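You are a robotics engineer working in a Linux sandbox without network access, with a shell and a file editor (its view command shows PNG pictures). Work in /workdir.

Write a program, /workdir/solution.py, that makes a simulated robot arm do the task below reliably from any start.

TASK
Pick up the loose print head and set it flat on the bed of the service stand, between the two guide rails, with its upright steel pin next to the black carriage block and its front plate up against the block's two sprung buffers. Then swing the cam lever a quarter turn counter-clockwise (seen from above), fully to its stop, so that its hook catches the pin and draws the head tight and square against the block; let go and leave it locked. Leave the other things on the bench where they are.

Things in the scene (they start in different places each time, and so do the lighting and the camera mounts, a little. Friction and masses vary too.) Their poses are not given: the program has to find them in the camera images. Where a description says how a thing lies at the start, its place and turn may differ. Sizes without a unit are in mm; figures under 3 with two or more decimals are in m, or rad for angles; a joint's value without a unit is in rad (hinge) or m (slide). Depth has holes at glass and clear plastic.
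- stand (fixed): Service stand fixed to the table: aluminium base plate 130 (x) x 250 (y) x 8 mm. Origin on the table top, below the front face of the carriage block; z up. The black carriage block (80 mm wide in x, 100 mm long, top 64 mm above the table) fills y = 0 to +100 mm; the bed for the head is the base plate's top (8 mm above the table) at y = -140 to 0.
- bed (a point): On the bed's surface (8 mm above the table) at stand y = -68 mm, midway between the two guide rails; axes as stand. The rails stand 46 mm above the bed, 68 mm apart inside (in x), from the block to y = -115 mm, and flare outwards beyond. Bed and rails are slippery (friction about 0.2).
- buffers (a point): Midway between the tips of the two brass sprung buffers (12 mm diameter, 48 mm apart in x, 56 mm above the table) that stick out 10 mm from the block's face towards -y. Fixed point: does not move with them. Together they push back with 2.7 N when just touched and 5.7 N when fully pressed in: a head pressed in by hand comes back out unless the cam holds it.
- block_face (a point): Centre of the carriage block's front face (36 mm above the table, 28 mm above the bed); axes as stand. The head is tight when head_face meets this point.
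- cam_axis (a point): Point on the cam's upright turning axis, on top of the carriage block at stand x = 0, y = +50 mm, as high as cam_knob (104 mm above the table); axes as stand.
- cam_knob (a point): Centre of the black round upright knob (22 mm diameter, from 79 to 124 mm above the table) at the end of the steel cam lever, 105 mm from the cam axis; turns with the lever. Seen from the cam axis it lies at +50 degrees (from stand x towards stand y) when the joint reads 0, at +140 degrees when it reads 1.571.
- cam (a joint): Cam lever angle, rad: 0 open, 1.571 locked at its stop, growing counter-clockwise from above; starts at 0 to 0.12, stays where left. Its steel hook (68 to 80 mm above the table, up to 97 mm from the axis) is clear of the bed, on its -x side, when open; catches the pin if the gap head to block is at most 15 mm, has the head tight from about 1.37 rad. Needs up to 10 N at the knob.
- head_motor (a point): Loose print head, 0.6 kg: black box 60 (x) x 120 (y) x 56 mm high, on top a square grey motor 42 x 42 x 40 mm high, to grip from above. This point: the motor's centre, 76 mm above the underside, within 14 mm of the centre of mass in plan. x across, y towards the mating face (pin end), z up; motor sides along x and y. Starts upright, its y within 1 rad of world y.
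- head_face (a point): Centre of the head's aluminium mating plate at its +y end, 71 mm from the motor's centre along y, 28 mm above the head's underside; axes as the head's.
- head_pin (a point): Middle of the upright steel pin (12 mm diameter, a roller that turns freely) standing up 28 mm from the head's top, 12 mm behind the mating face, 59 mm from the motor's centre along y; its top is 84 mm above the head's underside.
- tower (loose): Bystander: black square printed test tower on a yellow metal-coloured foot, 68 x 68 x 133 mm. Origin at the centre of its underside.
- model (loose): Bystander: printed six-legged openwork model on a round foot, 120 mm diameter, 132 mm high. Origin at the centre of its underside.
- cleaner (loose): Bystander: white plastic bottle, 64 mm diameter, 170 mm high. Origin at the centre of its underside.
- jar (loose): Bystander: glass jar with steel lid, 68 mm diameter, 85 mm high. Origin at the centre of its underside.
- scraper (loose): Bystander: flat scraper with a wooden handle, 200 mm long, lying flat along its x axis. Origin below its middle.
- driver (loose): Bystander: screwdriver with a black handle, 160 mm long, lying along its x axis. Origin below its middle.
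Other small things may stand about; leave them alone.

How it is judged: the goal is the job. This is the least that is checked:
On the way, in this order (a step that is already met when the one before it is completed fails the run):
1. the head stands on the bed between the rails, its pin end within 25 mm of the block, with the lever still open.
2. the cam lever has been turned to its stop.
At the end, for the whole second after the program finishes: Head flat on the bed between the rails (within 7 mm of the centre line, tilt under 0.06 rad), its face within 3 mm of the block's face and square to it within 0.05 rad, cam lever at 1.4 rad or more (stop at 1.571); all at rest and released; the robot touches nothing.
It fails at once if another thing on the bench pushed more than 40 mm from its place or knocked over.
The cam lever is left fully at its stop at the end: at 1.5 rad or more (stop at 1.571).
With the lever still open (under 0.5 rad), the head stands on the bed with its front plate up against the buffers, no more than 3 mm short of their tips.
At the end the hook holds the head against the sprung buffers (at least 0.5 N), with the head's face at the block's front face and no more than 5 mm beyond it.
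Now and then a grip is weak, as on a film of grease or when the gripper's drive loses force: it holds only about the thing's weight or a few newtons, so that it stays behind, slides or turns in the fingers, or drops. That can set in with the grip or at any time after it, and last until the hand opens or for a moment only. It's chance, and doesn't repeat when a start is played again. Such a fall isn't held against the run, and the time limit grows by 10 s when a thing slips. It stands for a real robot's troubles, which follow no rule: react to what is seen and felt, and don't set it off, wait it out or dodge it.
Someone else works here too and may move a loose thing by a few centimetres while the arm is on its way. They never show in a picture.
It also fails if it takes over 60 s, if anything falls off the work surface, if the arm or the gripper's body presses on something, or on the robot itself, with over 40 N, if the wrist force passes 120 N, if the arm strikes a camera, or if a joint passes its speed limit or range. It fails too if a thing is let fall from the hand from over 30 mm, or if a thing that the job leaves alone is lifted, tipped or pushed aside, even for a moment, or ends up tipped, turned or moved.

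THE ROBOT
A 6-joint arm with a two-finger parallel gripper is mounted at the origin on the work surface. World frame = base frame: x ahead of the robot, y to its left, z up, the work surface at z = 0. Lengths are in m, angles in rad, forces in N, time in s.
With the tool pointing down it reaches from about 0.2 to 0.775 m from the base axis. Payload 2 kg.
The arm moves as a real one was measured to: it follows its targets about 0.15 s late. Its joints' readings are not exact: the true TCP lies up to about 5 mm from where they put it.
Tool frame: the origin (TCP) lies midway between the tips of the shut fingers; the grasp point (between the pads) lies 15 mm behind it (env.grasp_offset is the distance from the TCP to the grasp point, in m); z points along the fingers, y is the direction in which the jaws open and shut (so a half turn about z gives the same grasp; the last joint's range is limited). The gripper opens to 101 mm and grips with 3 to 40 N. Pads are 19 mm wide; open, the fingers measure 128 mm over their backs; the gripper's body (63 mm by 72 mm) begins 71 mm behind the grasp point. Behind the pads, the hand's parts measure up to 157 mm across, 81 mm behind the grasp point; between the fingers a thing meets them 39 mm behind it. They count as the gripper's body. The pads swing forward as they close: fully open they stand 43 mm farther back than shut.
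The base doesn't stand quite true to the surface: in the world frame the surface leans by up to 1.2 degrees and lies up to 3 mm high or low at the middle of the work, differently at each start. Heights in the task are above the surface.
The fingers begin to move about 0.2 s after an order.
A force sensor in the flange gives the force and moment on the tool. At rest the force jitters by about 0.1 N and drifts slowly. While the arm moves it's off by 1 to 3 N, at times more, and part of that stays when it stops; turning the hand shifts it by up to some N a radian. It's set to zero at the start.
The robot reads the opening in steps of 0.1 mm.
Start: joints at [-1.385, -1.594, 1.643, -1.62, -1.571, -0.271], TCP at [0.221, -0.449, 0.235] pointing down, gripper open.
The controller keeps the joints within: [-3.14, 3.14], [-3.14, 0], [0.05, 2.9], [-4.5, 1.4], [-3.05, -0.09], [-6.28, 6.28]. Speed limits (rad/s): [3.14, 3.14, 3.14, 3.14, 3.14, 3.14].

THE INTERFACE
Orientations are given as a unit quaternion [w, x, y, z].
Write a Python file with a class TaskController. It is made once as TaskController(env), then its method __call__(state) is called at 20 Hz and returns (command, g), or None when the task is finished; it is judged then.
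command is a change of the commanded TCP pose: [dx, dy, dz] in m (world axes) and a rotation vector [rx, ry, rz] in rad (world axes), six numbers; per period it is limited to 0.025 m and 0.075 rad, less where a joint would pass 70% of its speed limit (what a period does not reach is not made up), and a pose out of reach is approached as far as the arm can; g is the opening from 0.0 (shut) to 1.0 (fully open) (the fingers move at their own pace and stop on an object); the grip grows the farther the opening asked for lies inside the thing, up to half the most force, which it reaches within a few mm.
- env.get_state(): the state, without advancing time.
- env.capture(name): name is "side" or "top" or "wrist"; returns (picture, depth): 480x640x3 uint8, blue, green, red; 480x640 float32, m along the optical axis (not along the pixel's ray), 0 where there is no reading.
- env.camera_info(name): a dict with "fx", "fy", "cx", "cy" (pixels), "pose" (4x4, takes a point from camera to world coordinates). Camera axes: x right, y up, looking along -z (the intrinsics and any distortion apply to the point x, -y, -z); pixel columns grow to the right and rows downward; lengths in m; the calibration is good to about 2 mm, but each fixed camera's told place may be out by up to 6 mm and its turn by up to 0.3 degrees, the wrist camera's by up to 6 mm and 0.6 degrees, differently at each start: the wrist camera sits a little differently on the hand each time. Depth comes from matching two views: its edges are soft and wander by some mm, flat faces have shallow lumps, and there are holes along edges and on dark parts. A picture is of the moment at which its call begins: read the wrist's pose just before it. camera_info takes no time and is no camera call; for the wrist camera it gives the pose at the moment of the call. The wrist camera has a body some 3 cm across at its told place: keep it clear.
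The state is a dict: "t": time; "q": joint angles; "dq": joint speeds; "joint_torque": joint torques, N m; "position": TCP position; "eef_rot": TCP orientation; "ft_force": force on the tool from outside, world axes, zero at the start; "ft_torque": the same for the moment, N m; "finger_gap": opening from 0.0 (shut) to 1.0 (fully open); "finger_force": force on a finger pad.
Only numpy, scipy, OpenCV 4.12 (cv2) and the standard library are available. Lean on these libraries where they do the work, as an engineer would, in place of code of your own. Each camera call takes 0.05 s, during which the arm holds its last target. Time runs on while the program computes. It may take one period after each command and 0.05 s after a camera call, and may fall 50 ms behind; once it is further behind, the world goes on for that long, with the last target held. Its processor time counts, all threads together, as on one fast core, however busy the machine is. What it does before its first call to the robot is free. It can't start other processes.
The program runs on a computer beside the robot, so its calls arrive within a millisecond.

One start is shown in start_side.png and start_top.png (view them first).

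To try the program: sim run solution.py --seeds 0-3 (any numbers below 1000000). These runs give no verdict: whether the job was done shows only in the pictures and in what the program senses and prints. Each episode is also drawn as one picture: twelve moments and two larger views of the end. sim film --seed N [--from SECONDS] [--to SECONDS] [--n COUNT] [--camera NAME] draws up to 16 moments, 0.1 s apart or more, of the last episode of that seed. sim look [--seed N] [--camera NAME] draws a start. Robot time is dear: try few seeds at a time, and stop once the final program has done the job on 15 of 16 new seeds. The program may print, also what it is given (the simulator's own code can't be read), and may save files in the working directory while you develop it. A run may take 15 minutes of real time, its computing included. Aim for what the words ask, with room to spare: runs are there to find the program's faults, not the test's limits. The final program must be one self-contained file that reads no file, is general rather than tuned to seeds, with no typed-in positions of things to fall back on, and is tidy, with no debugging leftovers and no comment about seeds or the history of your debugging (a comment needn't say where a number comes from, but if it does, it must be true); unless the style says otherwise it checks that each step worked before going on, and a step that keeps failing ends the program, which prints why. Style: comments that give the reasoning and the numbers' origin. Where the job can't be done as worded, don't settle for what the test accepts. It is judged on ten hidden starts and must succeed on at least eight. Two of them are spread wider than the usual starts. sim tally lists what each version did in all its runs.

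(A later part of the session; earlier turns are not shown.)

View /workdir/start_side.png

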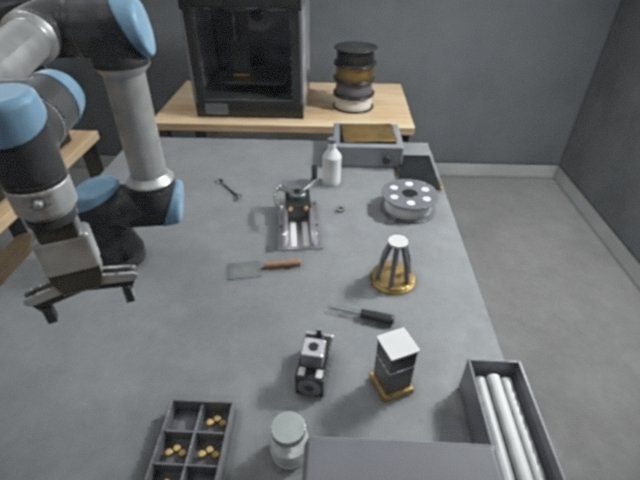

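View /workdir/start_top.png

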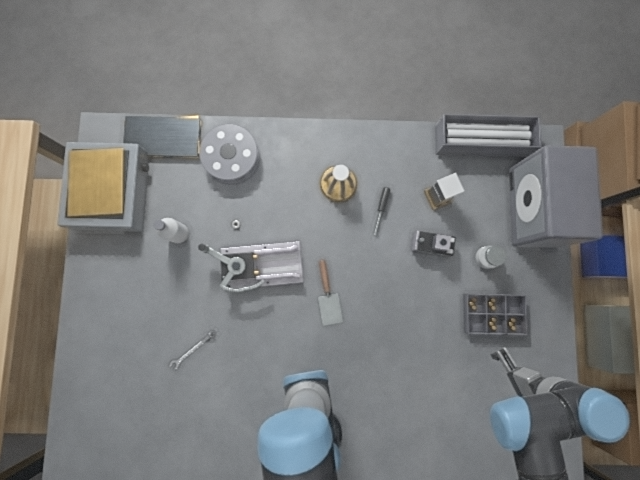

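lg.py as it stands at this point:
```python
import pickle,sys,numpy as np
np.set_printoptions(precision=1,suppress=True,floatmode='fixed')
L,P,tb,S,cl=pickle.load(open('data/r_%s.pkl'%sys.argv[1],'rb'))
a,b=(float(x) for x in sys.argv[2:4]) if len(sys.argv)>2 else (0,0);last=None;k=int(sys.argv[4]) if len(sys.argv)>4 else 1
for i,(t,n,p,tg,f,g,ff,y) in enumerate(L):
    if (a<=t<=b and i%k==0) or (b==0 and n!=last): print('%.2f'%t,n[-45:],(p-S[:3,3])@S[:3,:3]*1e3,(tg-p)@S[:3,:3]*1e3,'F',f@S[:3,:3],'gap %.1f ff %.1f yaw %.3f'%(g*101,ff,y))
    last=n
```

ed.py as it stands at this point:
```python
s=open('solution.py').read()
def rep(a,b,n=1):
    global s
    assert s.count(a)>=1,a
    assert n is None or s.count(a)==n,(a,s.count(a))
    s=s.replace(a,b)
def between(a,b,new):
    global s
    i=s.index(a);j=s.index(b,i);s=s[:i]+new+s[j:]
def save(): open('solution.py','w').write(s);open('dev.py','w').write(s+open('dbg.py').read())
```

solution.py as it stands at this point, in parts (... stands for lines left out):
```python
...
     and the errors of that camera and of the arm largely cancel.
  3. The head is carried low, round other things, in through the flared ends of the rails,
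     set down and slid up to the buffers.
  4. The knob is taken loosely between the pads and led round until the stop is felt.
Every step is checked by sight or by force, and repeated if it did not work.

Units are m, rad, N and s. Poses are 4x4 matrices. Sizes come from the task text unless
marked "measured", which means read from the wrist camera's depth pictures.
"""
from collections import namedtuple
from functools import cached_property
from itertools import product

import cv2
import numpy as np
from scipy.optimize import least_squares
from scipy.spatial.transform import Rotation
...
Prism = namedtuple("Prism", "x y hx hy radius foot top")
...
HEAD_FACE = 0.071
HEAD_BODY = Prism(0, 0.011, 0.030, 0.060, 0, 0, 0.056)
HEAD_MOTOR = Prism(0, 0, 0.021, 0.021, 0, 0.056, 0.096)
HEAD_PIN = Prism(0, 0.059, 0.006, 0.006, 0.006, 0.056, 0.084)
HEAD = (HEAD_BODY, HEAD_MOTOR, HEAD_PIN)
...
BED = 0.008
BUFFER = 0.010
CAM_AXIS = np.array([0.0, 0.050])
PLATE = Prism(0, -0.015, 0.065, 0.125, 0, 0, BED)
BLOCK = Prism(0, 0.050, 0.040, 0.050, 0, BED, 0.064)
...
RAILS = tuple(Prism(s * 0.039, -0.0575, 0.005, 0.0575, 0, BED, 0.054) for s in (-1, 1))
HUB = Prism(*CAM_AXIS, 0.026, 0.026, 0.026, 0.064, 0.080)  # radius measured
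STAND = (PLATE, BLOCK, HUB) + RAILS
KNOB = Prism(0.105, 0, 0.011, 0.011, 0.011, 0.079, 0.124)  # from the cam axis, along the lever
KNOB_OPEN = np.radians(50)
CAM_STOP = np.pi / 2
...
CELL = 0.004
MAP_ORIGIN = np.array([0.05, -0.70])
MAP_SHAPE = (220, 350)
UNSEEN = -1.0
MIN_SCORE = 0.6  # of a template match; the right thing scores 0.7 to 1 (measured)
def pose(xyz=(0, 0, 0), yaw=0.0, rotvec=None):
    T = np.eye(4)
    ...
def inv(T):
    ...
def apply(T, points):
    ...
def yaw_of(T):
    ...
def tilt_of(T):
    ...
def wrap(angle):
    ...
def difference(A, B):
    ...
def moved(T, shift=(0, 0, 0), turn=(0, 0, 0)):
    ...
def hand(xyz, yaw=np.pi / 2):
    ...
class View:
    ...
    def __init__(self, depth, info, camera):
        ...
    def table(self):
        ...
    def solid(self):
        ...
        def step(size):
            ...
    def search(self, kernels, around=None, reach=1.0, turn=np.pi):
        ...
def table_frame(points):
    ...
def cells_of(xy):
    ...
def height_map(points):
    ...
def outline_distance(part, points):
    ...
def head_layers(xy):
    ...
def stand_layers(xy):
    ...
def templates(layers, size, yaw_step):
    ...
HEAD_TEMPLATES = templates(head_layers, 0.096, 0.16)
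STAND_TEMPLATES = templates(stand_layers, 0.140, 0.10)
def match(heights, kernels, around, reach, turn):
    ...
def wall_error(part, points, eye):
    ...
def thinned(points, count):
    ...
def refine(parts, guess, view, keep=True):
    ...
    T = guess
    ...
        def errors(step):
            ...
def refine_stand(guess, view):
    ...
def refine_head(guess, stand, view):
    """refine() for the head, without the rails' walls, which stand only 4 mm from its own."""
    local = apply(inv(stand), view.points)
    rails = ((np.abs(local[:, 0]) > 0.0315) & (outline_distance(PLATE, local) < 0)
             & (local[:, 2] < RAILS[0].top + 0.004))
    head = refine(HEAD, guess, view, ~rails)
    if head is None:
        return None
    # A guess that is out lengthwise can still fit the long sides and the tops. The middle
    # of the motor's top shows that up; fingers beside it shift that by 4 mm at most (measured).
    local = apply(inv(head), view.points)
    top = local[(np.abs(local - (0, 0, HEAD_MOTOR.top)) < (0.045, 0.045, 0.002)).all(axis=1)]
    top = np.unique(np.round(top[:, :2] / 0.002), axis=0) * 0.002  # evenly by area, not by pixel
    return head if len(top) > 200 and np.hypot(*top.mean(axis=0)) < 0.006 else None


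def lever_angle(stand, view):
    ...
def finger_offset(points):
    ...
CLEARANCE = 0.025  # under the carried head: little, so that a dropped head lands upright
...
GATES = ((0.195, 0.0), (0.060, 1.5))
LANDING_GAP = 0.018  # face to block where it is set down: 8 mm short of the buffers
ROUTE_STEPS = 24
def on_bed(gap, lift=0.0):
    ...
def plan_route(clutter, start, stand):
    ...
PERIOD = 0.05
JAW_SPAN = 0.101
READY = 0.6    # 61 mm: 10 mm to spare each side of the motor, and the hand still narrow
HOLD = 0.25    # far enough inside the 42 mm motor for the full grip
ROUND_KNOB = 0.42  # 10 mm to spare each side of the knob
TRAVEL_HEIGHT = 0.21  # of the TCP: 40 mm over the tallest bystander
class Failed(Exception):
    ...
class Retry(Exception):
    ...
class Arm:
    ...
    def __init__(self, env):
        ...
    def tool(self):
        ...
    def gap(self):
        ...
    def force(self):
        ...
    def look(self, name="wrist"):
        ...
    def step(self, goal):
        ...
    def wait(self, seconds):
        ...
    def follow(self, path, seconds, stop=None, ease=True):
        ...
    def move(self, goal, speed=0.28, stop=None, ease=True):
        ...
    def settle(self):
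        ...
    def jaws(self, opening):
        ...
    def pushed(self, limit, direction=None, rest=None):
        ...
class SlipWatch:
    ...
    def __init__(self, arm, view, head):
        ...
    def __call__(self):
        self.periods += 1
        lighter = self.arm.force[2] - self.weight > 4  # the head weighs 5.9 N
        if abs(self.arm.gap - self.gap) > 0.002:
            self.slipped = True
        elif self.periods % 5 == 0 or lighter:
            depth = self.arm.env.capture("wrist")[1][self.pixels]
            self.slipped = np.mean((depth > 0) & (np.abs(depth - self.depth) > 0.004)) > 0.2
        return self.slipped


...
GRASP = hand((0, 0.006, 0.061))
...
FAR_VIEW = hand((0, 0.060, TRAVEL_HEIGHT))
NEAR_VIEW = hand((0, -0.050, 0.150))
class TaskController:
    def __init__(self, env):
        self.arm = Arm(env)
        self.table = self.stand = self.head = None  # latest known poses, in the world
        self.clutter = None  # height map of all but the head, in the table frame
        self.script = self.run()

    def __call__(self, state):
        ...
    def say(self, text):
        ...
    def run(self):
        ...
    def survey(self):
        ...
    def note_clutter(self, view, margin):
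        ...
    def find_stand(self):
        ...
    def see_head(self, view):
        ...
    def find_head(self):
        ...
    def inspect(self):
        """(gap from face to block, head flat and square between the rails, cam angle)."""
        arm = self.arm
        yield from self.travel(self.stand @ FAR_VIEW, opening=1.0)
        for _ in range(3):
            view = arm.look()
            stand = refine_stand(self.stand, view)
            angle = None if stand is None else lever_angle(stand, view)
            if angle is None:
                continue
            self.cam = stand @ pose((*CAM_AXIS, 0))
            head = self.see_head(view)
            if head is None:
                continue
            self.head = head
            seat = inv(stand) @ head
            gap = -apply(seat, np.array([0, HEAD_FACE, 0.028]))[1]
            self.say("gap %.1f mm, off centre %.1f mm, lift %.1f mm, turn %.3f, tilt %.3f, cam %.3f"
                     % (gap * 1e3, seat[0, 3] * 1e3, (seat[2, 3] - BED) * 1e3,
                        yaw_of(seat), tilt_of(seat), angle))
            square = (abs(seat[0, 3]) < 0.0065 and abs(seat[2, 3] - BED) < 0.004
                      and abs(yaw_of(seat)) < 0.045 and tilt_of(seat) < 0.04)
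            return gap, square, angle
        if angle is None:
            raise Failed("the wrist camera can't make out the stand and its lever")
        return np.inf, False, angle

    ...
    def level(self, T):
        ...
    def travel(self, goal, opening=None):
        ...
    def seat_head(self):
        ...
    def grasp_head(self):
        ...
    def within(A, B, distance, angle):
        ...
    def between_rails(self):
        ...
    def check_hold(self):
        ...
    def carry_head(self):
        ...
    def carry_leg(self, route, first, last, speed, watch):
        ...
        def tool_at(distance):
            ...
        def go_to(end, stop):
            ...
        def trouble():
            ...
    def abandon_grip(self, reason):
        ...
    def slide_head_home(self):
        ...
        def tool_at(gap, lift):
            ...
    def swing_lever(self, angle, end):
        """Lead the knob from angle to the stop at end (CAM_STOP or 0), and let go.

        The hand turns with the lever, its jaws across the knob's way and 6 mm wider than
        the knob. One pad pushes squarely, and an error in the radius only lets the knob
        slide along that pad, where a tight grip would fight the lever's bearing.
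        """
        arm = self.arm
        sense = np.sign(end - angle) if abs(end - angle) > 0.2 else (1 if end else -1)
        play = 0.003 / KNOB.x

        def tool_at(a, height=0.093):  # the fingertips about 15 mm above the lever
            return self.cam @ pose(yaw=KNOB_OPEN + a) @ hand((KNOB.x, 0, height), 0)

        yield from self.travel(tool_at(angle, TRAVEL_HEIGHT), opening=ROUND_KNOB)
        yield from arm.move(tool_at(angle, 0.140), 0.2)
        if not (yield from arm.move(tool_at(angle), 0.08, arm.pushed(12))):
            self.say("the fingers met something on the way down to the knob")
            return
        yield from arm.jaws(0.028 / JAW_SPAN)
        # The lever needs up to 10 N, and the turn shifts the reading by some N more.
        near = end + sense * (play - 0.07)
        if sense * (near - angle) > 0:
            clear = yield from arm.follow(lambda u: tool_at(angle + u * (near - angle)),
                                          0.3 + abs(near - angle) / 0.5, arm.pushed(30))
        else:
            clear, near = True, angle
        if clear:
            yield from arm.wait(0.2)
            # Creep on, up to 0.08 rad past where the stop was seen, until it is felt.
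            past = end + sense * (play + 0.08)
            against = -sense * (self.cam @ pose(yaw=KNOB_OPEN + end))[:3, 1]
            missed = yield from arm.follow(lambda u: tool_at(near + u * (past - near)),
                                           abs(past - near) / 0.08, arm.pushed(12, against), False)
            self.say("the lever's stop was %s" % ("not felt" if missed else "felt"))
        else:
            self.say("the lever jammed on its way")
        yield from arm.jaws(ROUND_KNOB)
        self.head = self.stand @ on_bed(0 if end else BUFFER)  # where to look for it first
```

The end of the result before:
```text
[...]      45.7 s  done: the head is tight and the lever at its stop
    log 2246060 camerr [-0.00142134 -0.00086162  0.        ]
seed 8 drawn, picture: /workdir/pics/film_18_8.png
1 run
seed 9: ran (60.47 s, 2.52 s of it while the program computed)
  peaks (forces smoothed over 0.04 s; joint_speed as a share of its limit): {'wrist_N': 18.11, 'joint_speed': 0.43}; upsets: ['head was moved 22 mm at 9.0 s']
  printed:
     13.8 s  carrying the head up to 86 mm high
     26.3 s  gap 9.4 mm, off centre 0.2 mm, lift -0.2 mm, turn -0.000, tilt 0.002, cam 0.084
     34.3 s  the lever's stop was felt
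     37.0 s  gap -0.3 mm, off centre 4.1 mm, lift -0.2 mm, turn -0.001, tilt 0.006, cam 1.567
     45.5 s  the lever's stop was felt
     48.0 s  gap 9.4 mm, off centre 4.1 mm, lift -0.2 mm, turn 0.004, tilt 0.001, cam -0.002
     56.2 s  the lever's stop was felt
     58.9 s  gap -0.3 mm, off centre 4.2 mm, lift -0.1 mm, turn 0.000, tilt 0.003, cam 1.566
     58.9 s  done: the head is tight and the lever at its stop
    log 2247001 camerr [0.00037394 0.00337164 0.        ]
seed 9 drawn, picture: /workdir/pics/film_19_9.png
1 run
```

```bash
cd /workdir; python3 lg.py 2246060 | awk '$1>19 && $1<33'; sim film --seed 8 --from 19.8 --to 31 --n 12 --camera wrist
```

```text
20.34 t_head/carry_head/carry_leg/abandon_grip/wait [   1.9 -152.0   86.3] [-0.2 -4.2 -0.2] F [6.5 5.6 0.2] gap 50.5 ff 0.0 yaw 1.710
20.49 carry_head/carry_leg/abandon_grip/move/follow [   1.8 -154.3   86.2] [-0.1 -2.0 -0.1] F [5.8 5.9 0.0] gap 50.5 ff 0.0 yaw 1.710
21.64 d/carry_head/carry_leg/abandon_grip/jaws/wait [   1.6 -156.5   62.9] [-0.3  0.2 -4.6] F [4.1 5.6 6.6] gap 41.6 ff 33.2 yaw 1.710
22.14 _head/grasp_head/find_head/travel/move/follow [   1.3 -156.3   58.3] [ 0.0 -0.0  1.9] F [6.2 5.0 0.5] gap 60.6 ff 0.0 yaw 1.710
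22.89 seat_head/grasp_head/find_head/travel/follow [   4.0 -156.6  193.7] [-0.4  2.1 16.2] F [ 6.6  5.3 -0.5] gap 60.6 ff 0.0 yaw 1.710
23.19 _head/grasp_head/find_head/travel/settle/wait [   3.3 -142.5  209.5] [-0.4 10.2  0.4] F [6.3 5.3 0.0] gap 60.6 ff 0.0 yaw 1.710
23.49 seat_head/grasp_head/move/follow [   2.9 -132.5  209.9] [-0.0 -0.3 -1.4] F [ 6.7  4.9 -0.3] gap 60.6 ff 0.0 yaw 1.711
24.55 seat_head/grasp_head/settle/wait [   2.1 -162.7  127.8] [ -0.1  -4.1 -11.2] F [ 6.5  4.1 -0.5] gap 60.6 ff 0.0 yaw 1.706
24.85 seat_head/grasp_head/move/follow [   2.0 -166.8  116.8] [ 0.0 -0.0 -0.4] F [6.3 5.3 0.6] gap 60.6 ff 0.0 yaw 1.706
26.20 seat_head/grasp_head/wait [   1.3 -161.8   68.5] [ 0.0  0.2 -2.1] F [6.6 5.0 0.5] gap 60.6 ff 0.0 yaw 1.706
26.45 seat_head/grasp_head/jaws/wait [   1.3 -161.6   66.5] [ 0.0 -0.0 -0.1] F [7.1 5.3 0.6] gap 60.6 ff 0.0 yaw 1.706
27.00 seat_head/carry_head/move/follow [   1.4 -161.7   66.6] [-0.1  0.1  0.3] F [7.0 5.1 2.3] gap 41.7 ff 19.9 yaw 1.706
27.40 seat_head/carry_head/wait [   1.0 -161.5   72.8] [ 0.5 -0.1  3.6] F [ 6.7  4.9 -6.4] gap 41.7 ff 20.6 yaw 1.706
27.70 seat_head/carry_head/move/follow [   1.0 -161.5   75.7] [0.4 0.2 0.9] F [ 6.5  5.1 -7.0] gap 41.7 ff 20.6 yaw 1.706
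29.45 seat_head/slide_head_home/move/follow [  0.7 -86.6  78.6] [0.4 3.2 0.4] F [ 6.0  5.0 -6.7] gap 41.7 ff 20.6 yaw 1.714
29.80 seat_head/slide_head_home/wait [  0.7 -83.3  74.6] [ 0.5 -0.1 -1.4] F [ 6.6  4.6 -6.6] gap 41.7 ff 20.6 yaw 1.714
30.10 seat_head/slide_head_home/move/follow [  0.7 -83.2  72.6] [ 0.5 -0.2  0.3] F [ 6.5  5.3 -6.5] gap 41.7 ff 20.6 yaw 1.714
30.93 seat_head/slide_head_home/wait [  0.9 -83.2  69.0] [-0.1  0.0  0.1] F [ 5.6  6.4 -0.1] gap 41.7 ff 21.2 yaw 1.714
31.12 seat_head/slide_head_home/move/follow [  0.8 -83.2  69.0] [-0.0  0.1  0.1] F [ 7.7  5.4 -1.7] gap 41.7 ff 21.1 yaw 1.714
31.62 seat_head/slide_head_home/wait [  0.9 -79.3  69.0] [0.2 1.4 0.1] F [ 7.0  3.7 -1.5] gap 41.7 ff 21.1 yaw 1.714
31.82 seat_head/slide_head_home/move/follow [  1.0 -78.2  69.0] [0.2 0.6 0.1] F [ 7.0  3.5 -1.0] gap 41.7 ff 21.1 yaw 1.714
32.58 seat_head/slide_head_home/wait [  1.0 -74.9  69.0] [ 0.0 -0.2 -0.0] F [ 6.4  0.8 -2.0] gap 41.7 ff 21.1 yaw 1.714
32.77 seat_head/slide_head_home/jaws/wait [  1.0 -75.2  69.0] [0.0 0.1 0.0] F [ 6.4  3.6 -0.5] gap 41.7 ff 21.3 yaw 1.714
picture: /workdir/pics/part_0_8.png
```

View /workdir/pics/part_0_8.png

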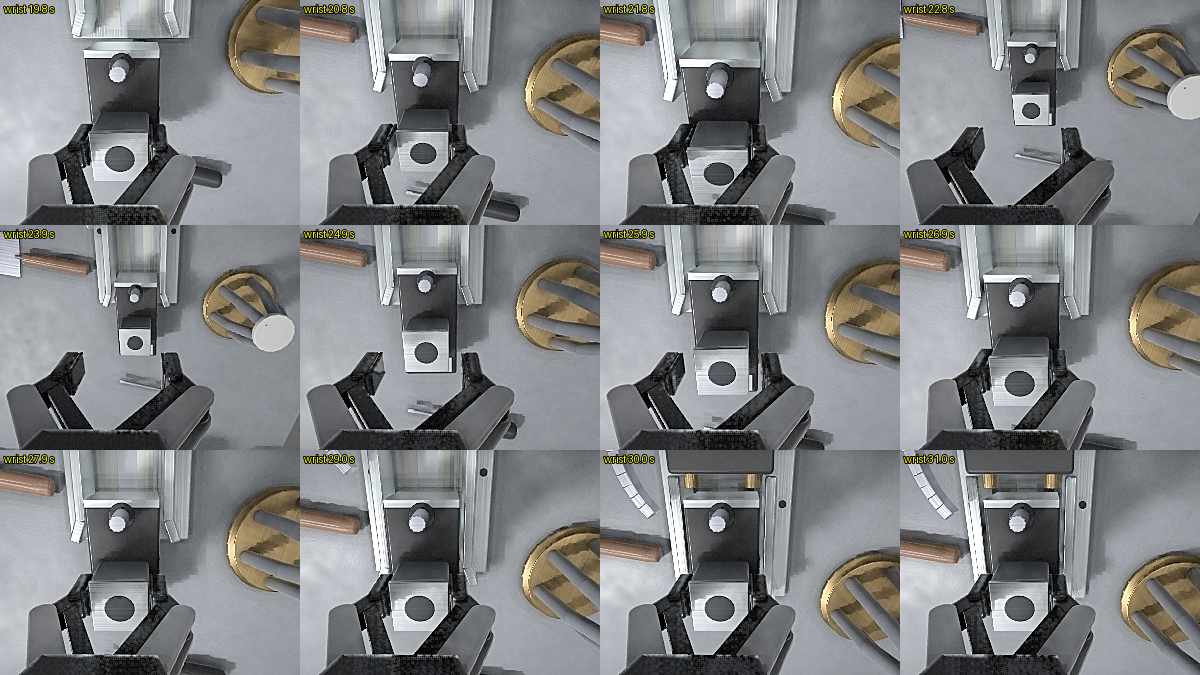

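```bash
cd /workdir; python3 - <<'E'
from ed import *
rep("        sense = np.sign(end - angle) if abs(end - angle) > 0.2 else (1 if end else -1)\n        play = 0.003 / KNOB.x\n","        sense = 1 if end == CAM_STOP else -1\n        play = 0.003 / KNOB.x  # the angle by which the hand runs ahead of the knob\n")
rep("on_bed(0 if end else BUFFER)","on_bed(0 if sense > 0 else BUFFER)")
rep("        self.table = self.stand = self.head = None  # latest known poses, in the world\n","        self.table = self.stand = self.cam = self.head = None  # latest known world poses\n        self.hold = None  # the tool's pose in the frame of the held head\n")
rep("# the head weighs 5.9 N","# the head weighs about 6 N")
rep("    if head is None:\n        return None\n    # A guess","    if head is None:\n        return None\n    # A guess")
rep("marked \"measured\", which means read from the wrist camera's depth pictures.","marked \"measured\", which means read from the cameras' depth pictures. Speeds, clearances and\nforce limits are choices; the force limits lie above the sensor's error in motion (1 to 3 N)\nor are used only at a creep, and far below what would harm anything (40 N).")
save()
E
sed -n '1,30p;95,330p' solution.py
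```

```bash
cd /workdir; sed -n '385,$p' solution.py; awk 'length>100' solution.py
```

```text
"""Seat the loose print head on the service stand and lock it with the cam lever.

Plan
  1. The top camera finds stand and head roughly (height-map templates).
  2. The wrist camera measures each closely (outline fit). The head is measured again once
     it is in the hand, so it is placed by the difference of two readings of one camera
     and the errors of that camera and of the arm largely cancel.
  3. The head is carried low, round other things, in through the flared ends of the rails,
     set down and slid up to the buffers.
  4. The knob is taken loosely between the pads and led round until the stop is felt.
Every step is checked by sight or by force, and repeated if it did not work.

Units are m, rad, N and s. Poses are 4x4 matrices. Sizes come from the task text unless
marked "measured", which means read from the cameras' depth pictures. Speeds, clearances and
force limits are choices; the force limits lie above the sensor's error in motion (1 to 3 N)
or are used only at a creep, and far below what would harm anything (40 N).
"""
from collections import namedtuple
from functools import cached_property
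from itertools import product

import cv2
import numpy as np
from scipy.optimize import least_squares
from scipy.spatial.transform import Rotation

# ---------------------------------------------------------------- the things
# An upright prism: centre, half sizes and corner radius in plan; the height of what
# surrounds its foot, and of its top.
Prism = namedtuple("Prism", "x y hx hy radius foot top")
def moved(T, shift=(0, 0, 0), turn=(0, 0, 0)):
    """T shifted, and turned about its own origin; both in the axes that T is given in."""
    out = T.copy()
    out[:3, :3] = Rotation.from_rotvec(turn).as_matrix() @ T[:3, :3]
    out[:3, 3] += shift
    return out


def hand(xyz, yaw=np.pi / 2):
    """Tool pointing down, the camera's side (tool x) towards yaw, the jaws across it."""
    return pose(xyz, yaw) @ pose(rotvec=(np.pi, 0, 0))


# ---------------------------------------------------------------- seeing
class View:
    """One depth picture as world points."""

    def __init__(self, depth, info, camera):
        rows, cols = np.nonzero(depth > 0)
        d = depth[rows, cols]
        local = np.column_stack([(cols - info["cx"]) / info["fx"] * d,
                                 (info["cy"] - rows) / info["fy"] * d, -d])
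        self.depth = depth
        self.pixels = np.column_stack([rows, cols])
        self.points = apply(camera, local)
        self.eye = camera[:3, 3]

    @cached_property
    def table(self):
        """The work surface as this picture has it, which takes out the camera's error in height."""
        return table_frame(self.points)

    @cached_property
    def solid(self):
        """The points without those that the matching smears across a step in depth."""
        filled = np.where(self.depth > 0, self.depth, np.inf).astype(np.float32)

        def step(size):
            kernel = np.ones((size, size), np.uint8)
            return cv2.dilate(self.depth, kernel) - cv2.erode(filled, kernel)

        # Round the arm, which stands higher than anything on the bench, the smear is wider.
        smooth = (step(3) < 0.04 * self.depth) & (step(9) < 0.19)
        return self.points[smooth[tuple(self.pixels.T)]]

    def search(self, kernels, around=None, reach=1.0, turn=np.pi):
        """World pose of a template's best match, near a pose or anywhere; None if it's poor."""
        heights = height_map(apply(inv(self.table), self.solid))
        around = pose() if around is None else inv(self.table) @ around
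        score, found = match(heights, kernels, around, reach, turn)
        return self.table @ found if score > MIN_SCORE else None


def table_frame(points):
    """Frame with the work surface as its z = 0 plane, and x and y nearly the world's."""
    # A lean of 1.2 degrees keeps the surface within 30 mm of world z = 0.
    near = points[(np.abs(points - (0.48, 0, 0)) < (0.33, 0.55, 0.03)).all(axis=1)][::7]
    rows = np.column_stack([near[:, :2], np.ones(len(near))])
    keep = np.ones(len(near), bool)
    for band in (0.010, 0.006, 0.004, 0.004):
        plane = np.linalg.lstsq(rows[keep], near[keep, 2], rcond=None)[0]
        keep = np.abs(rows @ plane - near[:, 2]) < band
    return pose((0, 0, plane[2]), rotvec=(plane[1], -plane[0], 0))


def cells_of(xy):
    """Map indices of places in plan; places off the map fall into its border cells."""
    ij = np.clip(np.rint((xy - MAP_ORIGIN) / CELL).astype(int), 0, np.subtract(MAP_SHAPE, 1))
    return ij[..., 0], ij[..., 1]


def height_map(points):
    heights = np.full(MAP_SHAPE, UNSEEN, np.float32)
    np.maximum.at(heights, cells_of(points[:, :2]), points[:, 2].astype(np.float32))
    return heights


def outline_distance(part, points):
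    """Signed distance in plan from the prism's outline, negative inside."""
    dx = np.abs(points[..., 0] - part.x) - part.hx + part.radius
    dy = np.abs(points[..., 1] - part.y) - part.hy + part.radius
    outside = np.hypot(np.maximum(dx, 0), np.maximum(dy, 0))
    return outside + np.minimum(np.maximum(dx, dy), 0) - part.radius


def head_layers(xy):
    """Template as (area, lowest, highest): the motor, the box round it, a free rim."""
    body, motor = outline_distance(HEAD_BODY, xy), outline_distance(HEAD_MOTOR, xy)
    # The upper limits leave room for a head that stands on the 8 mm bed.
    return [(motor < -0.002, 0.086, 0.114),
            ((body < -0.002) & (motor > 0.005), 0.046, 0.074),
            ((body > 0.005) & (body < 0.015), 2 * UNSEEN, 0.035)]


def stand_layers(xy):
    """Template as (area, lowest, highest): block with cam, the rails, the bed between."""
    rails = np.minimum(*(outline_distance(rail, xy) for rail in RAILS))
    bed = (np.abs(xy[..., 0]) < 0.026) & (np.abs(xy[..., 1] + 0.076) < 0.058)
    return [(outline_distance(BLOCK, xy) < -0.003, 0.054, 0.098),
            (rails < -0.001, 0.030, 0.066),
            (bed, 2 * UNSEEN, 0.022)]


def templates(layers, size, yaw_step):
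    """A template's layers as filter kernels for every turn: [(yaw, [(kernel, low, high)])]."""
    half = round(size / CELL)
    axis = np.arange(-half, half + 1) * CELL
    grid = np.stack(np.meshgrid(axis, axis, indexing="ij"), axis=-1)
    return [(yaw, [((area / area.sum()).astype(np.float32), low, high)
                   for area, low, high in layers(grid @ pose(yaw=yaw)[:2, :2])])
            for yaw in np.arange(-np.pi, np.pi, yaw_step)]


# Half a yaw step moves the far end of either thing by 7 mm, inside refine()'s first gate.
HEAD_TEMPLATES = templates(head_layers, 0.096, 0.16)
STAND_TEMPLATES = templates(stand_layers, 0.140, 0.10)


def match(heights, kernels, around, reach, turn):
    """Best (score from 0 to 1, pose) of a template within reach and turn of a pose."""
    centre = np.array(cells_of(around[:2, 3]))
    span = len(kernels[0][1][0][0]) // 2 + int(reach / CELL)
    first = np.maximum(centre - span, 0)
    window = heights[first[0]:centre[0] + span + 1, first[1]:centre[1] + span + 1]
    best = (0.0, around)
    for yaw, layers in kernels:
        if abs(wrap(yaw - yaw_of(around))) > turn:
            continue
        score = np.mean([cv2.filter2D(((window > low) & (window < high)).astype(np.float32),
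                                      -1, kernel, borderType=cv2.BORDER_CONSTANT)
                         for kernel, low, high in layers], axis=0)
        cell = np.unravel_index(score.argmax(), score.shape)
        if score[cell] > best[0]:
            best = (score[cell], pose((*(MAP_ORIGIN + (first + cell) * CELL), 0), yaw))
    return best


def wall_error(part, points, eye):
    """Distance from the prism's outline, for points half way down a step in depth.

    On a wall that faces the camera such a point lies on the wall. Behind a hidden wall it
    is smeared along the ray through the top edge, so it is slid back up that ray. The
    smaller of the two distances is the one that applies.
    """
    share = (part.top - points[:, 2:]) / (eye[2] - points[:, 2:])
    return np.minimum(outline_distance(part, points),
                      outline_distance(part, points + share * (eye - points)))


def thinned(points, count):
    return points[::len(points) // count + 1]


def refine(parts, guess, view, keep=True):
    """Fit all six freedoms of a thing made of prisms; None if the picture doesn't bear it out.

    Walls fix the place in plan, tops the height and tilt. The gate narrows from the error
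    of a template match to about twice the noise of the depth. keep masks the points to use.
    """
    local = apply(inv(guess), view.points)
    points = view.points[(outline_distance(parts[0], local) < 0.05) & (local[:, 2] < 0.12) & keep]
    points = thinned(points, 40000)
    T = guess
    for gate in (0.010, 0.005, 0.0025):
        local, eye = apply(inv(T), points), apply(inv(T), view.eye)
        walls, tops = [], []
        for part in parts:
            rise = part.top - part.foot
            band = local[np.abs(local[:, 2] - part.foot - rise / 2) < 0.2 * rise]
            # A step lower than the gate can't be told from a wrong height yet.
            band = band[(np.abs(wall_error(part, band, eye)) < gate) & (rise > 2 * gate)]
            level = local[np.abs(local[:, 2] - part.top) < 1.5 * gate]
            walls.append(thinned(band, 300))
            tops.append(thinned(level[outline_distance(part, level) < -0.003], 500))
        if sum(map(len, walls)) < 100 or sum(len(top) > 30 for top in tops) < 2:
            return None

        def errors(step):
            S = pose(step[:3], rotvec=step[3:])
            return np.concatenate(
                [wall_error(p, apply(S, w), apply(S, eye)) for p, w in zip(parts, walls)]
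                + [apply(S, t)[:, 2] - p.top for p, t in zip(parts, tops)])

        fit = least_squares(errors, np.zeros(6), loss="soft_l1", f_scale=0.0007,
                            x_scale=[0.001] * 3 + [0.02] * 3, ftol=1e-3, max_nfev=10)
        T = T @ inv(pose(fit.x[:3], rotvec=fit.x[3:]))
    # Points that fall within the last gate by chance are 1.25 mm off in the median.
    return T if np.median(np.abs(fit.fun)) < 0.0009 else None


def refine_stand(guess, view):
    """refine() for the stand, without what the prisms leave out and would be taken for a
    wall: buffers and rail ends at the block's face, the flares, and a head on the bed."""
    stand = guess
    for _ in range(2):  # the second time the mask, too, is in the right place
        x, y, z = apply(inv(stand), view.points).T
        raised = z > BED + 0.006
        buffers = (np.abs(x) > 0.012) & (np.abs(y + 0.012) < 0.024)
        on_the_bed = (np.abs(x) < 0.031) & (y < -0.006)
        stand = refine(STAND, stand, view, ~(raised & (buffers | on_the_bed | (y < -0.105))))
        if stand is None:
            break
    return stand


def refine_head(guess, stand, view):
    """refine() for the head, without the rails' walls, which stand only 4 mm from its own."""
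    local = apply(inv(stand), view.points)
    rails = ((np.abs(local[:, 0]) > 0.0315) & (outline_distance(PLATE, local) < 0)
             & (local[:, 2] < RAILS[0].top + 0.004))
    head = refine(HEAD, guess, view, ~rails)
    if head is None:
        return None
    # A guess that is out lengthwise can still fit the long sides and the tops. The middle
    # of the motor's top shows that up; fingers beside it shift that by 4 mm at most (measured).
    local = apply(inv(head), view.points)
    top = local[(np.abs(local - (0, 0, HEAD_MOTOR.top)) < (0.045, 0.045, 0.002)).all(axis=1)]
    top = np.unique(np.round(top[:, :2] / 0.002), axis=0) * 0.002  # evenly by area, not by pixel
    return head if len(top) > 200 and np.hypot(*top.mean(axis=0)) < 0.006 else None


def lever_angle(stand, view):
    """The cam's angle from its knob, or None if that isn't in the picture."""
    cam = stand @ pose((*CAM_AXIS, 0))
    local, eye = apply(inv(cam), view.points), apply(inv(cam), view.eye)
    local = local[(np.abs(np.hypot(*local.T[:2]) - KNOB.x) < 0.03) & (local[:, 1] > 0.03)]
    top = local[np.abs(local[:, 2] - KNOB.top) < 0.004]
    if len(top) < 100:
        return None
    # The knob's top gives a start; its round wall is not thrown off by holes in the depth.
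    x, y, _ = np.median(top, axis=0)
    rough = KNOB._replace(x=x, y=y)
    wall = local[np.abs(local[:, 2] - 0.104) < 0.010]
    wall = wall[np.abs(wall_error(rough, wall, eye)) < 0.005]
    if len(wall) > 30:
        x, y = least_squares(lambda c: wall_error(KNOB._replace(x=c[0], y=c[1]), wall, eye),
```

```text
    under_hand = cv2.dilate(clutter, disc) - 0.115
    bends = np.mgrid[-0.24:0.25:0.06, -0.12:0.13:0.06].reshape(2, -1).T
    origin, landing = start[:2, 3], (stand @ on_bed(LANDING_GAP))[:2, 3]
    routes = []
    for (gap, added_cost), bend in product(GATES, bends):
        gate = (stand @ on_bed(gap))[:2, 3]
        control = (origin + gate) / 2 + bend
        xy = np.vstack([(1 - u) ** 2 * origin + 2 * u * (1 - u) * control + u ** 2 * gate,
                        gate + u[1:] * (landing - gate)])
        places = xy[:, None] + footprint
        below = under_head[cells_of(places)]
        # Past the gate the head runs between the rails, so the stand is not in its way.
        on_stand = (places[ROUTE_STEPS + 1:] - stand[:2, 3]) @ stand[:2, 1] > -0.165
        below[ROUTE_STEPS + 1:][on_stand] = 0
        below = np.maximum(below.max(axis=1), under_hand[cells_of(xy)])
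        free = below < 0.012  # above the top camera's noise, below a tool's handle
        steps = np.append(0, np.hypot(*np.diff(xy, axis=0).T))
        along = np.cumsum(steps)
        needed = np.where(free, 0, below) + CLEARANCE
        heights = (needed - 0.7 * np.abs(along[:, None] - along)).max(axis=1)  # 35 degree ramps
        radius = np.hypot(*xy.T)  # the arm reaches from 0.2 to 0.775 m
        overreach = np.maximum(np.maximum(0.28 - radius, radius - 0.765), 0).sum()
        # In metres of path: 33 mm of height double a stretch, a thing below adds five times it.
        cost = steps @ (1 + 30 * heights + 5 * ~free) + 30 * overreach + added_cost
        routes.append((cost, np.column_stack([xy, heights, yaws, free])))
    return min(routes, key=lambda route: route[0])[1]


# ---------------------------------------------------------------- moving
PERIOD = 0.05
JAW_SPAN = 0.101
READY = 0.6    # 61 mm: 10 mm to spare each side of the motor, and the hand still narrow
HOLD = 0.25    # far enough inside the 42 mm motor for the full grip
ROUND_KNOB = 0.42  # 10 mm to spare each side of the knob
TRAVEL_HEIGHT = 0.21  # of the TCP: 40 mm over the tallest bystander


class Failed(Exception):
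    """The job can't go on; the message says why."""


class Retry(Exception):
    """A step did not work, but the hand is free again and it can be repeated."""


class Arm:
    """Motions as generators that yield one command per period."""

    def __init__(self, env):
        self.env = env
        self.state = env.get_state()
        self.target = self.tool
        self.opening = 1.0
        self.camera_error = np.zeros(3)

    @property
    def tool(self):
        T = pose(self.state["position"])
        T[:3, :3] = Rotation.from_quat(self.state["eef_rot"], scalar_first=True).as_matrix()
        return T

    @property
    def gap(self):
        return self.state["finger_gap"] * JAW_SPAN

    @property
    def force(self):
        return np.array(self.state["ft_force"])

    def look(self, name="wrist"):
        self.state = self.env.get_state()
        info = self.env.camera_info(name)
        camera = np.array(info["pose"])
        if name == "wrist":
            camera = moved(camera, -self.tool[:3, :3] @ self.camera_error)
        return View(self.env.capture(name)[1], info, camera)

    def step(self, goal):
        """One period towards goal, within the limits per period (0.025 m, 0.075 rad)."""
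        shift, turn = difference(self.target, goal)
        scale = 1 / max(1, np.linalg.norm(shift) / 0.024, np.linalg.norm(turn) / 0.072)
        self.target = moved(self.target, scale * shift, scale * turn)
        yield scale * np.append(shift, turn), self.opening

    def wait(self, seconds):
        """Hold still; returns the mean force over the later half of the time."""
        forces = []
        for _ in range(round(seconds / PERIOD)):
            yield from self.step(self.target)
            forces.append(self.force)
        return np.mean(forces[len(forces) // 2:], axis=0)

    def follow(self, path, seconds, stop=None, ease=True):
        """Follow path(0..1). Returns False if stop() ended it, with the arm halted."""
        count = max(int(np.ceil(seconds / PERIOD)), 4)
        for u in np.arange(1, count + 1) / count:
            yield from self.step(path(u * u * (3 - 2 * u) if ease else u))
            if stop and stop():
                # The target is 0.15 s ahead of the arm: take that lead back.
                yield from self.step(self.tool)
                return False
        return True

    def move(self, goal, speed=0.28, stop=None, ease=True):
        """Straight line at this mean speed, turning at 0.9 rad/s or less on average."""
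        start = self.target
        shift, turn = difference(start, goal)
        seconds = max(np.linalg.norm(shift) / speed, np.linalg.norm(turn) / 0.9)
        if ease:
            seconds += 0.2
        return (yield from self.follow(lambda u: moved(start, u * shift, u * turn),
                                       seconds, stop, ease))

    def settle(self):
        """Let the arm catch up in free space, and make up what a speed limit cut off."""
        for _ in range(3):
            yield from self.wait(0.3)
            shift, turn = difference(self.tool, self.target)
            if np.linalg.norm(shift) < 0.002 and np.linalg.norm(turn) < 0.01:
                return
            yield from self.wait(0.2)
            goal, self.target = self.target, self.tool
            yield from self.move(goal)
        raise Failed("the arm can't reach %s" % np.round(self.target[:3, 3], 3))

    def jaws(self, opening):
        """Order an opening and wait until the fingers have stopped."""
        self.opening = opening
        yield from self.wait(0.3)  # they begin to move after 0.2 s
        for _ in range(15):
            before = self.gap
            yield from self.wait(0.1)
            if abs(self.gap - before) < 0.0003:
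                return

    def pushed(self, limit, direction=None, rest=None):
        """A stop condition: the force has changed by limit, in all or along a direction."""
        rest = self.force if rest is None else rest
        if direction is None:
            return lambda: np.linalg.norm(self.force - rest) > limit
        return lambda: (self.force - rest) @ direction > limit


class SlipWatch:
    """A stop condition: the head has moved in the hand, or left it.

    A held head stands still in the wrist camera's picture, so its depth is compared with
    that at the start. A picture costs a period, so one is taken every fifth period, and at
    once when the fingers' opening or the weight on the hand changes.
    """

    def __init__(self, arm, view, head):
        local = apply(inv(head), view.points)
        on_top = (outline_distance(HEAD_BODY, local) < -0.003) & (local[:, 1] > 0.012)
        self.pixels = tuple(thinned(view.pixels[on_top], 3000).T)
        self.depth = view.depth[self.pixels]
        self.arm, self.gap, self.weight = arm, arm.gap, arm.force[2]
        self.periods = 0
        self.slipped = False

    def __call__(self):
        self.periods += 1
        lighter = self.arm.force[2] - self.weight > 4  # the head weighs about 6 N
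        if abs(self.arm.gap - self.gap) > 0.002:
            self.slipped = True
        elif self.periods % 5 == 0 or lighter:
            depth = self.arm.env.capture("wrist")[1][self.pixels]
            self.slipped = np.mean((depth > 0) & (np.abs(depth - self.depth) > 0.004)) > 0.2
        return self.slipped


# ---------------------------------------------------------------- the job
# The tool in the head's frame, with the camera over the pin end. The pads lie 6 mm ahead of
# the motor's centre, towards the box's middle, and their tips about 10 mm above the box.
GRASP = hand((0, 0.006, 0.061))
# In the stand's frame: a view of all of it, and a closer one from near where the head is
# let go, so that the camera's error in turn (0.6 degrees) has little leverage.
FAR_VIEW = hand((0, 0.060, TRAVEL_HEIGHT))
NEAR_VIEW = hand((0, -0.050, 0.150))


class TaskController:
    def __init__(self, env):
        self.arm = Arm(env)
        self.table = self.stand = self.cam = self.head = None  # latest known world poses
        self.hold = None  # the tool's pose in the frame of the held head
        self.clutter = None  # height map of all but the head, in the table frame
        self.script = self.run()

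    def __call__(self, state):
        self.arm.state = state
        try:
            return next(self.script, None)
        except Failed as reason:
            self.say("giving up: %s" % reason)
            return None

    def say(self, text):
        print("%5.1f s  %s" % (self.arm.state["t"], text))

    def run(self):
        arm = self.arm
        arm.opening = READY
        yield from arm.wait(PERIOD)
        self.survey()
        yield from arm.jaws(READY)
        arm.camera_error = finger_offset(apply(inv(arm.tool), arm.look().points))
        yield from self.find_stand()
        yield from self.seat_head()
        # From here on each round looks at the stand and does what is still missing.
        for _ in range(6):
            gap, square, angle = yield from self.inspect()
            # 0.03 rad and 2 mm are some three times the errors of these readings.
            if angle > CAM_STOP - 0.03 and square and gap < 0.002:
                self.say("done: the head is tight and the lever at its stop")
                return
            # Up against the buffers (10 mm), well inside the 15 mm that the hook catches.
            if square and gap < BUFFER + 0.002:
                yield from self.swing_lever(angle, CAM_STOP)
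            elif angle > 0.2:
                yield from self.swing_lever(angle, 0.0)
            else:
                yield from self.seat_head()
        raise Failed("the head is still not locked after six rounds")

    # ---- looking
    def survey(self):
        """Table, stand, head and clutter from the top camera, while the arm is aside."""
        view = self.arm.look("top")
        self.table = view.table
        # The head's y is within 1 rad of world y, and the stand faces the same way.
        self.head = view.search(HEAD_TEMPLATES, turn=1.5)
        self.stand = view.search(STAND_TEMPLATES, turn=1.5)
        if self.head is None or self.stand is None:
            raise Failed("the top camera shows no %s" % ("head" if self.head is None else "stand"))
        self.clutter = np.zeros(MAP_SHAPE, np.float32)
        self.note_clutter(view, 0.012)

    def note_clutter(self, view, margin):
        """Add a picture to the map, without the head (and a margin) or the arm above."""
        to_head = inv(self.head)
        apart = wall_error(HEAD_BODY, apply(to_head, view.solid), apply(to_head, view.eye))
        points = apply(inv(view.table), view.solid[apart > margin])
        self.clutter = np.maximum(self.clutter, height_map(points[points[:, 2] < 0.19]))

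    def find_stand(self):
        arm = self.arm
        arm.opening = 1.0  # takes the fingers out of the picture
        yield from self.travel(self.stand @ FAR_VIEW)
        for _ in range(3):
            view = arm.look()
            guess = view.search(STAND_TEMPLATES, self.stand, 0.03, 0.2)
            stand = None if guess is None else refine_stand(guess, view)
            if stand is not None:
                break
        else:
            raise Failed("the wrist camera can't make out the stand")
        yield from arm.move(stand @ NEAR_VIEW)
        yield from arm.settle()
        closer = refine_stand(stand, arm.look())
        self.stand = stand if closer is None else closer
        # The top camera has the table's lean best, the wrist camera its height for the arm.
        self.table = self.table @ pose((0, 0, (inv(self.table) @ self.stand)[2, 3]))

    def see_head(self, view):
        """The head's pose in a wrist picture: where it was, or else anywhere near."""
        head = refine_head(self.head, self.stand, view)
        if head is not None:
            return head
        guess = view.search(HEAD_TEMPLATES, self.head, 0.1)
        return None if guess is None else refine_head(guess, self.stand, view)

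    def find_head(self):
        """Look down on the head's last known place; failing that, ask the top camera."""
        arm = self.arm
        for _ in range(2):
            # 30 mm ahead of the motor, which leaves room round the head in the picture.
            yield from self.travel(self.level(self.head) @ hand((0, 0.03, TRAVEL_HEIGHT)))
            view = arm.look()
            head = self.see_head(view)
            if head is not None:
                self.head = head
                self.note_clutter(view, 0.010)
                self.note_clutter(arm.look("top"), 0.025)
                return
            yield from self.travel(self.stand @ FAR_VIEW)
            head = arm.look("top").search(HEAD_TEMPLATES)
            if head is not None:
                self.head = head
        raise Failed("no upright head is to be seen")

    def inspect(self):
        """(gap from face to block, head flat and square between the rails, cam angle)."""
        arm = self.arm
        yield from self.travel(self.stand @ FAR_VIEW, opening=1.0)
        for _ in range(3):
            view = arm.look()
            stand = refine_stand(self.stand, view)
            angle = None if stand is None else lever_angle(stand, view)
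            if angle is None:
                continue
            self.cam = stand @ pose((*CAM_AXIS, 0))
            head = self.see_head(view)
            if head is None:
                continue
            self.head = head
            seat = inv(stand) @ head
            gap = -apply(seat, np.array([0, HEAD_FACE, 0.028]))[1]
            self.say("gap %.1f mm, off centre %.1f mm, lift %.1f mm, turn %.3f, tilt %.3f, cam %.3f"
                     % (gap * 1e3, seat[0, 3] * 1e3, (seat[2, 3] - BED) * 1e3,
                        yaw_of(seat), tilt_of(seat), angle))
            square = (abs(seat[0, 3]) < 0.0065 and abs(seat[2, 3] - BED) < 0.004
                      and abs(yaw_of(seat)) < 0.045 and tilt_of(seat) < 0.04)
            return gap, square, angle
        if angle is None:
            raise Failed("the wrist camera can't make out the stand and its lever")
        return np.inf, False, angle

    # ---- moving about
    def level(self, T):
        """The pose flat on the table below T."""
        local = inv(self.table) @ T
        return self.table @ pose((*local[:2, 3], 0), yaw_of(local))

    def travel(self, goal, opening=None):
        """Straight up to the height that clears everything, then across to goal."""
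        arm = self.arm
        rise = TRAVEL_HEIGHT - (inv(self.table) @ arm.target)[2, 3]
        if rise > 0.02:
            yield from arm.move(moved(arm.target, rise * self.table[:3, 2]))
        if opening is not None:
            arm.opening = opening
        # The hand's turn is reckoned from world y, so that the wrist never winds up.
        start = arm.target
        total = wrap(yaw_of(goal) - np.pi / 2) - wrap(yaw_of(start) - np.pi / 2)
        shift, lean = difference(moved(start, turn=(0, 0, total)), goal)
        seconds = 0.2 + max(np.linalg.norm(shift) / 0.28, abs(total) / 0.9)
        yield from arm.follow(
            lambda u: moved(moved(start, turn=(0, 0, u * total)), u * shift, u * lean), seconds)
        yield from arm.settle()

    # ---- the head
    def seat_head(self):
        for _ in range(5):
            try:
                yield from self.grasp_head()
                yield from self.carry_head()
                yield from self.slide_head_home()
                return
            except Retry as reason:
                self.say("again: %s" % reason)
        raise Failed("five tries did not bring the head to the buffers")

    def grasp_head(self):
        """Come down in stages and look at each, since someone may move the head meanwhile."""
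        arm = self.arm
        arm.opening = READY
        yield from self.find_head()
        for _ in range(4):
            aim = self.head
            # 50 mm up, the fingertips are still 25 mm above the motor.
            yield from arm.move(aim @ pose((0, 0, 0.050)) @ GRASP, 0.2)
            yield from arm.settle()
            head = self.see_head(arm.look())
            if head is None:
                raise Retry("lost sight of the head")
            self.head = head
            if self.within(aim, head, 0.005, 0.06):
                break
        else:
            raise Retry("the head doesn't keep still")
        aim = self.head
        if not (yield from arm.move(aim @ GRASP, 0.05, arm.pushed(10))):
            raise Retry("the fingers met something on the way down")
        yield from arm.wait(0.25)
        head = self.see_head(arm.look())
        if head is None or not self.within(aim, head, 0.005, 0.08):
            raise Retry("the head was moved")
        self.head = head
        yield from arm.jaws(HOLD)
        if abs(arm.gap - 2 * HEAD_MOTOR.hx) > 0.003:
            gap = arm.gap
            yield from arm.jaws(READY)
            raise Retry("the fingers shut to %.0f mm, not on the motor" % (gap * 1e3))

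    @staticmethod
    def within(A, B, distance, angle):
        shift, turn = difference(A, B)
        return np.linalg.norm(shift) < distance and np.linalg.norm(turn) < angle

    def between_rails(self):
        """The head is lined up with the rails: between them, or right at their mouth."""
        seat = inv(self.stand) @ self.head
        return (abs(seat[0, 3]) < 0.012 and abs(yaw_of(seat)) < 0.15
                and -0.180 < seat[1, 3] + HEAD_FACE < 0.005)

    def check_hold(self):
        """Look at the head in the hand. Returns a SlipWatch, or None if it has slipped."""
        view = self.arm.look()
        tool = self.arm.tool
        expected = tool @ inv(self.hold)
        head = refine_head(expected, self.stand, view)
        if head is None:
            return None
        # The pads square the head sideways; it can only slide along them or nod between them.
        change = inv(expected) @ head
        slide = apply(change, GRASP[:3, 3]) - GRASP[:3, 3]
        if np.hypot(*slide[1:]) > 0.003 or abs(change[2, 1]) > 0.03:
            return None
        self.head = head
        # Between the rails the head's sides are hidden, so the earlier reading is the better.
        if not self.between_rails():
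            self.hold = inv(head) @ tool
        return SlipWatch(self.arm, view, head)

    def carry_head(self):
        """From the closed grip to just above the landing place on the bed."""
        arm = self.arm
        self.hold = inv(self.head) @ arm.tool
        between_rails = self.between_rails()
        lift = 0.010 if between_rails else 0.015
        yield from arm.move(moved(arm.target, lift * self.table[:3, 2]), 0.05)
        yield from arm.wait(0.3)
        watch = self.check_hold()
        if watch is None:
            yield from self.abandon_grip("the head did not come up with the hand")

        if between_rails:
            # Square it up where it is, then go straight on.
            bump = arm.pushed(15)
            here = -(inv(self.stand) @ self.head)[1, 3] - HEAD_FACE
            for gap in (max(here, LANDING_GAP), LANDING_GAP):
                goal = self.stand @ on_bed(gap, 0.010) @ self.hold
                if not (yield from arm.move(goal, 0.08, lambda: bump() or watch())):
                    yield from self.abandon_grip("the head caught or slipped between the rails")
        else:
            route = plan_route(self.clutter, inv(self.table) @ self.head,
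                               inv(self.table) @ self.stand)
            self.say("carrying the head up to %.0f mm high" % (route[:, 2].max() * 1e3))
            for first, last, speed in ((0, ROUTE_STEPS, 0.14), (ROUTE_STEPS, len(route) - 1, 0.10)):
                watch = yield from self.carry_leg(route, first, last, speed, watch)

    def carry_leg(self, route, first, last, speed, watch):
        """Carry the head along part of the route and check the hold at its end."""
        arm = self.arm
        along = np.append(0, np.cumsum(np.linalg.norm(np.diff(route[:, :3], axis=0), axis=1)))
        # A turn counts as the distance it moves the head's far corner.
        along += 0.1 * np.abs(route[:, 3] - route[0, 3]) + 1e-6 * np.arange(len(route))
        reached = along[first]

        def tool_at(distance):
            nonlocal reached
            reached = distance
            x, y, z, yaw = (np.interp(distance, along, column) for column in route.T[:4])
            return self.table @ pose((x, y, z), yaw) @ self.hold

        def go_to(end, stop):
            begin = reached
            return arm.follow(lambda u: tool_at(begin + u * (end - begin)),
                              0.2 + abs(end - begin) / speed, stop)

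        # Turning the hand shifts the force reading by some N, hence the wide limit.
        bump = arm.pushed(18)

        def trouble():
            return bump() or watch()

        if ((yield from arm.move(tool_at(reached), 0.1, trouble))
                and (yield from go_to(along[last], trouble))):
            yield from arm.wait(0.25)
            checked = self.check_hold()
            if checked is not None:
                return checked
        reason = "the head met something" if bump() else "the head slipped in the fingers"
        # If it still hangs in the hand over something, take it to the nearest free place.
        free = along[route[:, 4] > 0]
        if arm.gap > 0.035 and len(free) and np.interp(reached, along, route[:, 4]) < 1:
            yield from go_to(free[np.abs(free - reached).argmin()], arm.pushed(18))
        yield from self.abandon_grip(reason)

    def abandon_grip(self, reason):
        """Put the head down below the hand, if it is still there, let go and raise Retry."""
        arm = self.arm
        yield from arm.wait(0.15)
        self.head = arm.target @ inv(self.hold)
        if arm.gap > 0.035:
            # Down to where it would stand on the table. 15 N turn a tilted head flat again.
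            height = (inv(self.table) @ self.head)[2, 3]
            up = self.table[:3, 2]
            stop = arm.pushed(15, up)
            fast = moved(arm.target, -max(height - 0.030, 0) * up)
            slow = moved(arm.target, -(height + 0.003) * up)
            if (yield from arm.move(fast, 0.08, stop)):
                yield from arm.move(slow, 0.03, stop, ease=False)
            self.head = arm.target @ inv(self.hold)
        yield from arm.jaws(READY)
        raise Retry(reason)

    def slide_head_home(self):
        """Set the head on the bed, slide it up to the buffers and let go."""
        arm = self.arm
        up, forward = self.stand[:3, 2], self.stand[:3, 1]

        def tool_at(gap, lift):
            return self.stand @ on_bed(gap, lift) @ self.hold

        if not (yield from arm.move(tool_at(LANDING_GAP, 0.004), 0.06, arm.pushed(10))):
            yield from self.abandon_grip("the head met something above the bed")
        rest = yield from arm.wait(0.3)
        if self.check_hold() is None:
            yield from self.abandon_grip("the head slipped above the bed")
        # The bed is found by touch: half the head's weight comes off the hand.
        if (yield from arm.move(tool_at(LANDING_GAP, -0.005), 0.007,
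                                arm.pushed(3, up, rest), ease=False)):
            yield from self.abandon_grip("the bed was not felt")
        yield from arm.wait(0.2)
        lift = (inv(self.stand) @ arm.target @ inv(self.hold))[2, 3] - BED
        # So are the buffers. The force is taken anew 2.5 mm before their tips, so that it
        # includes the bed's friction; they add 2.7 N at first touch. Stop there: let go
        # with them pressed in, the head would shoot back on the slippery bed.
        if not (yield from arm.move(tool_at(BUFFER + 0.0025, lift), 0.02, arm.pushed(10))):
            yield from self.abandon_grip("the head caught on the bed")
        rest = yield from arm.wait(0.2)
        if (yield from arm.move(tool_at(BUFFER - 0.004, lift), 0.006,
                                arm.pushed(2, -forward, rest), ease=False)):
            self.say("the buffers were not felt")
            yield from arm.move(tool_at(BUFFER, lift), 0.01)
        yield from arm.wait(0.2)
        self.head = arm.tool @ inv(self.hold)
        yield from arm.jaws(READY)

    # ---- the lever
    def swing_lever(self, angle, end):
        """Lead the knob from angle to the stop at end (CAM_STOP or 0), and let go.

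        The hand turns with the lever, its jaws across the knob's way and 6 mm wider than
        the knob. One pad pushes squarely, and an error in the radius only lets the knob
        slide along that pad, where a tight grip would fight the lever's bearing.
        """
        arm = self.arm
        sense = 1 if end == CAM_STOP else -1
        play = 0.003 / KNOB.x  # the angle by which the hand runs ahead of the knob

        def tool_at(a, height=0.093):  # the fingertips about 15 mm above the lever
            return self.cam @ pose(yaw=KNOB_OPEN + a) @ hand((KNOB.x, 0, height), 0)

        yield from self.travel(tool_at(angle, TRAVEL_HEIGHT), opening=ROUND_KNOB)
        yield from arm.move(tool_at(angle, 0.140), 0.2)
        if not (yield from arm.move(tool_at(angle), 0.08, arm.pushed(12))):
            self.say("the fingers met something on the way down to the knob")
            return
        yield from arm.jaws(0.028 / JAW_SPAN)
        # The lever needs up to 10 N, and the turn shifts the reading by some N more.
        near = end + sense * (play - 0.07)
        if sense * (near - angle) > 0:
            clear = yield from arm.follow(lambda u: tool_at(angle + u * (near - angle)),
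                                          0.3 + abs(near - angle) / 0.5, arm.pushed(30))
        else:
            clear, near = True, angle
        if clear:
            yield from arm.wait(0.2)
            # Creep on, up to 0.08 rad past where the stop was seen, until it is felt.
            past = end + sense * (play + 0.08)
            against = -sense * (self.cam @ pose(yaw=KNOB_OPEN + end))[:3, 1]
            missed = yield from arm.follow(lambda u: tool_at(near + u * (past - near)),
                                           abs(past - near) / 0.08, arm.pushed(12, against), False)
            self.say("the lever's stop was %s" % ("not felt" if missed else "felt"))
        else:
            self.say("the lever jammed on its way")
        yield from arm.jaws(ROUND_KNOB)
        self.head = self.stand @ on_bed(0 if sense > 0 else BUFFER)  # where to look for it first
```

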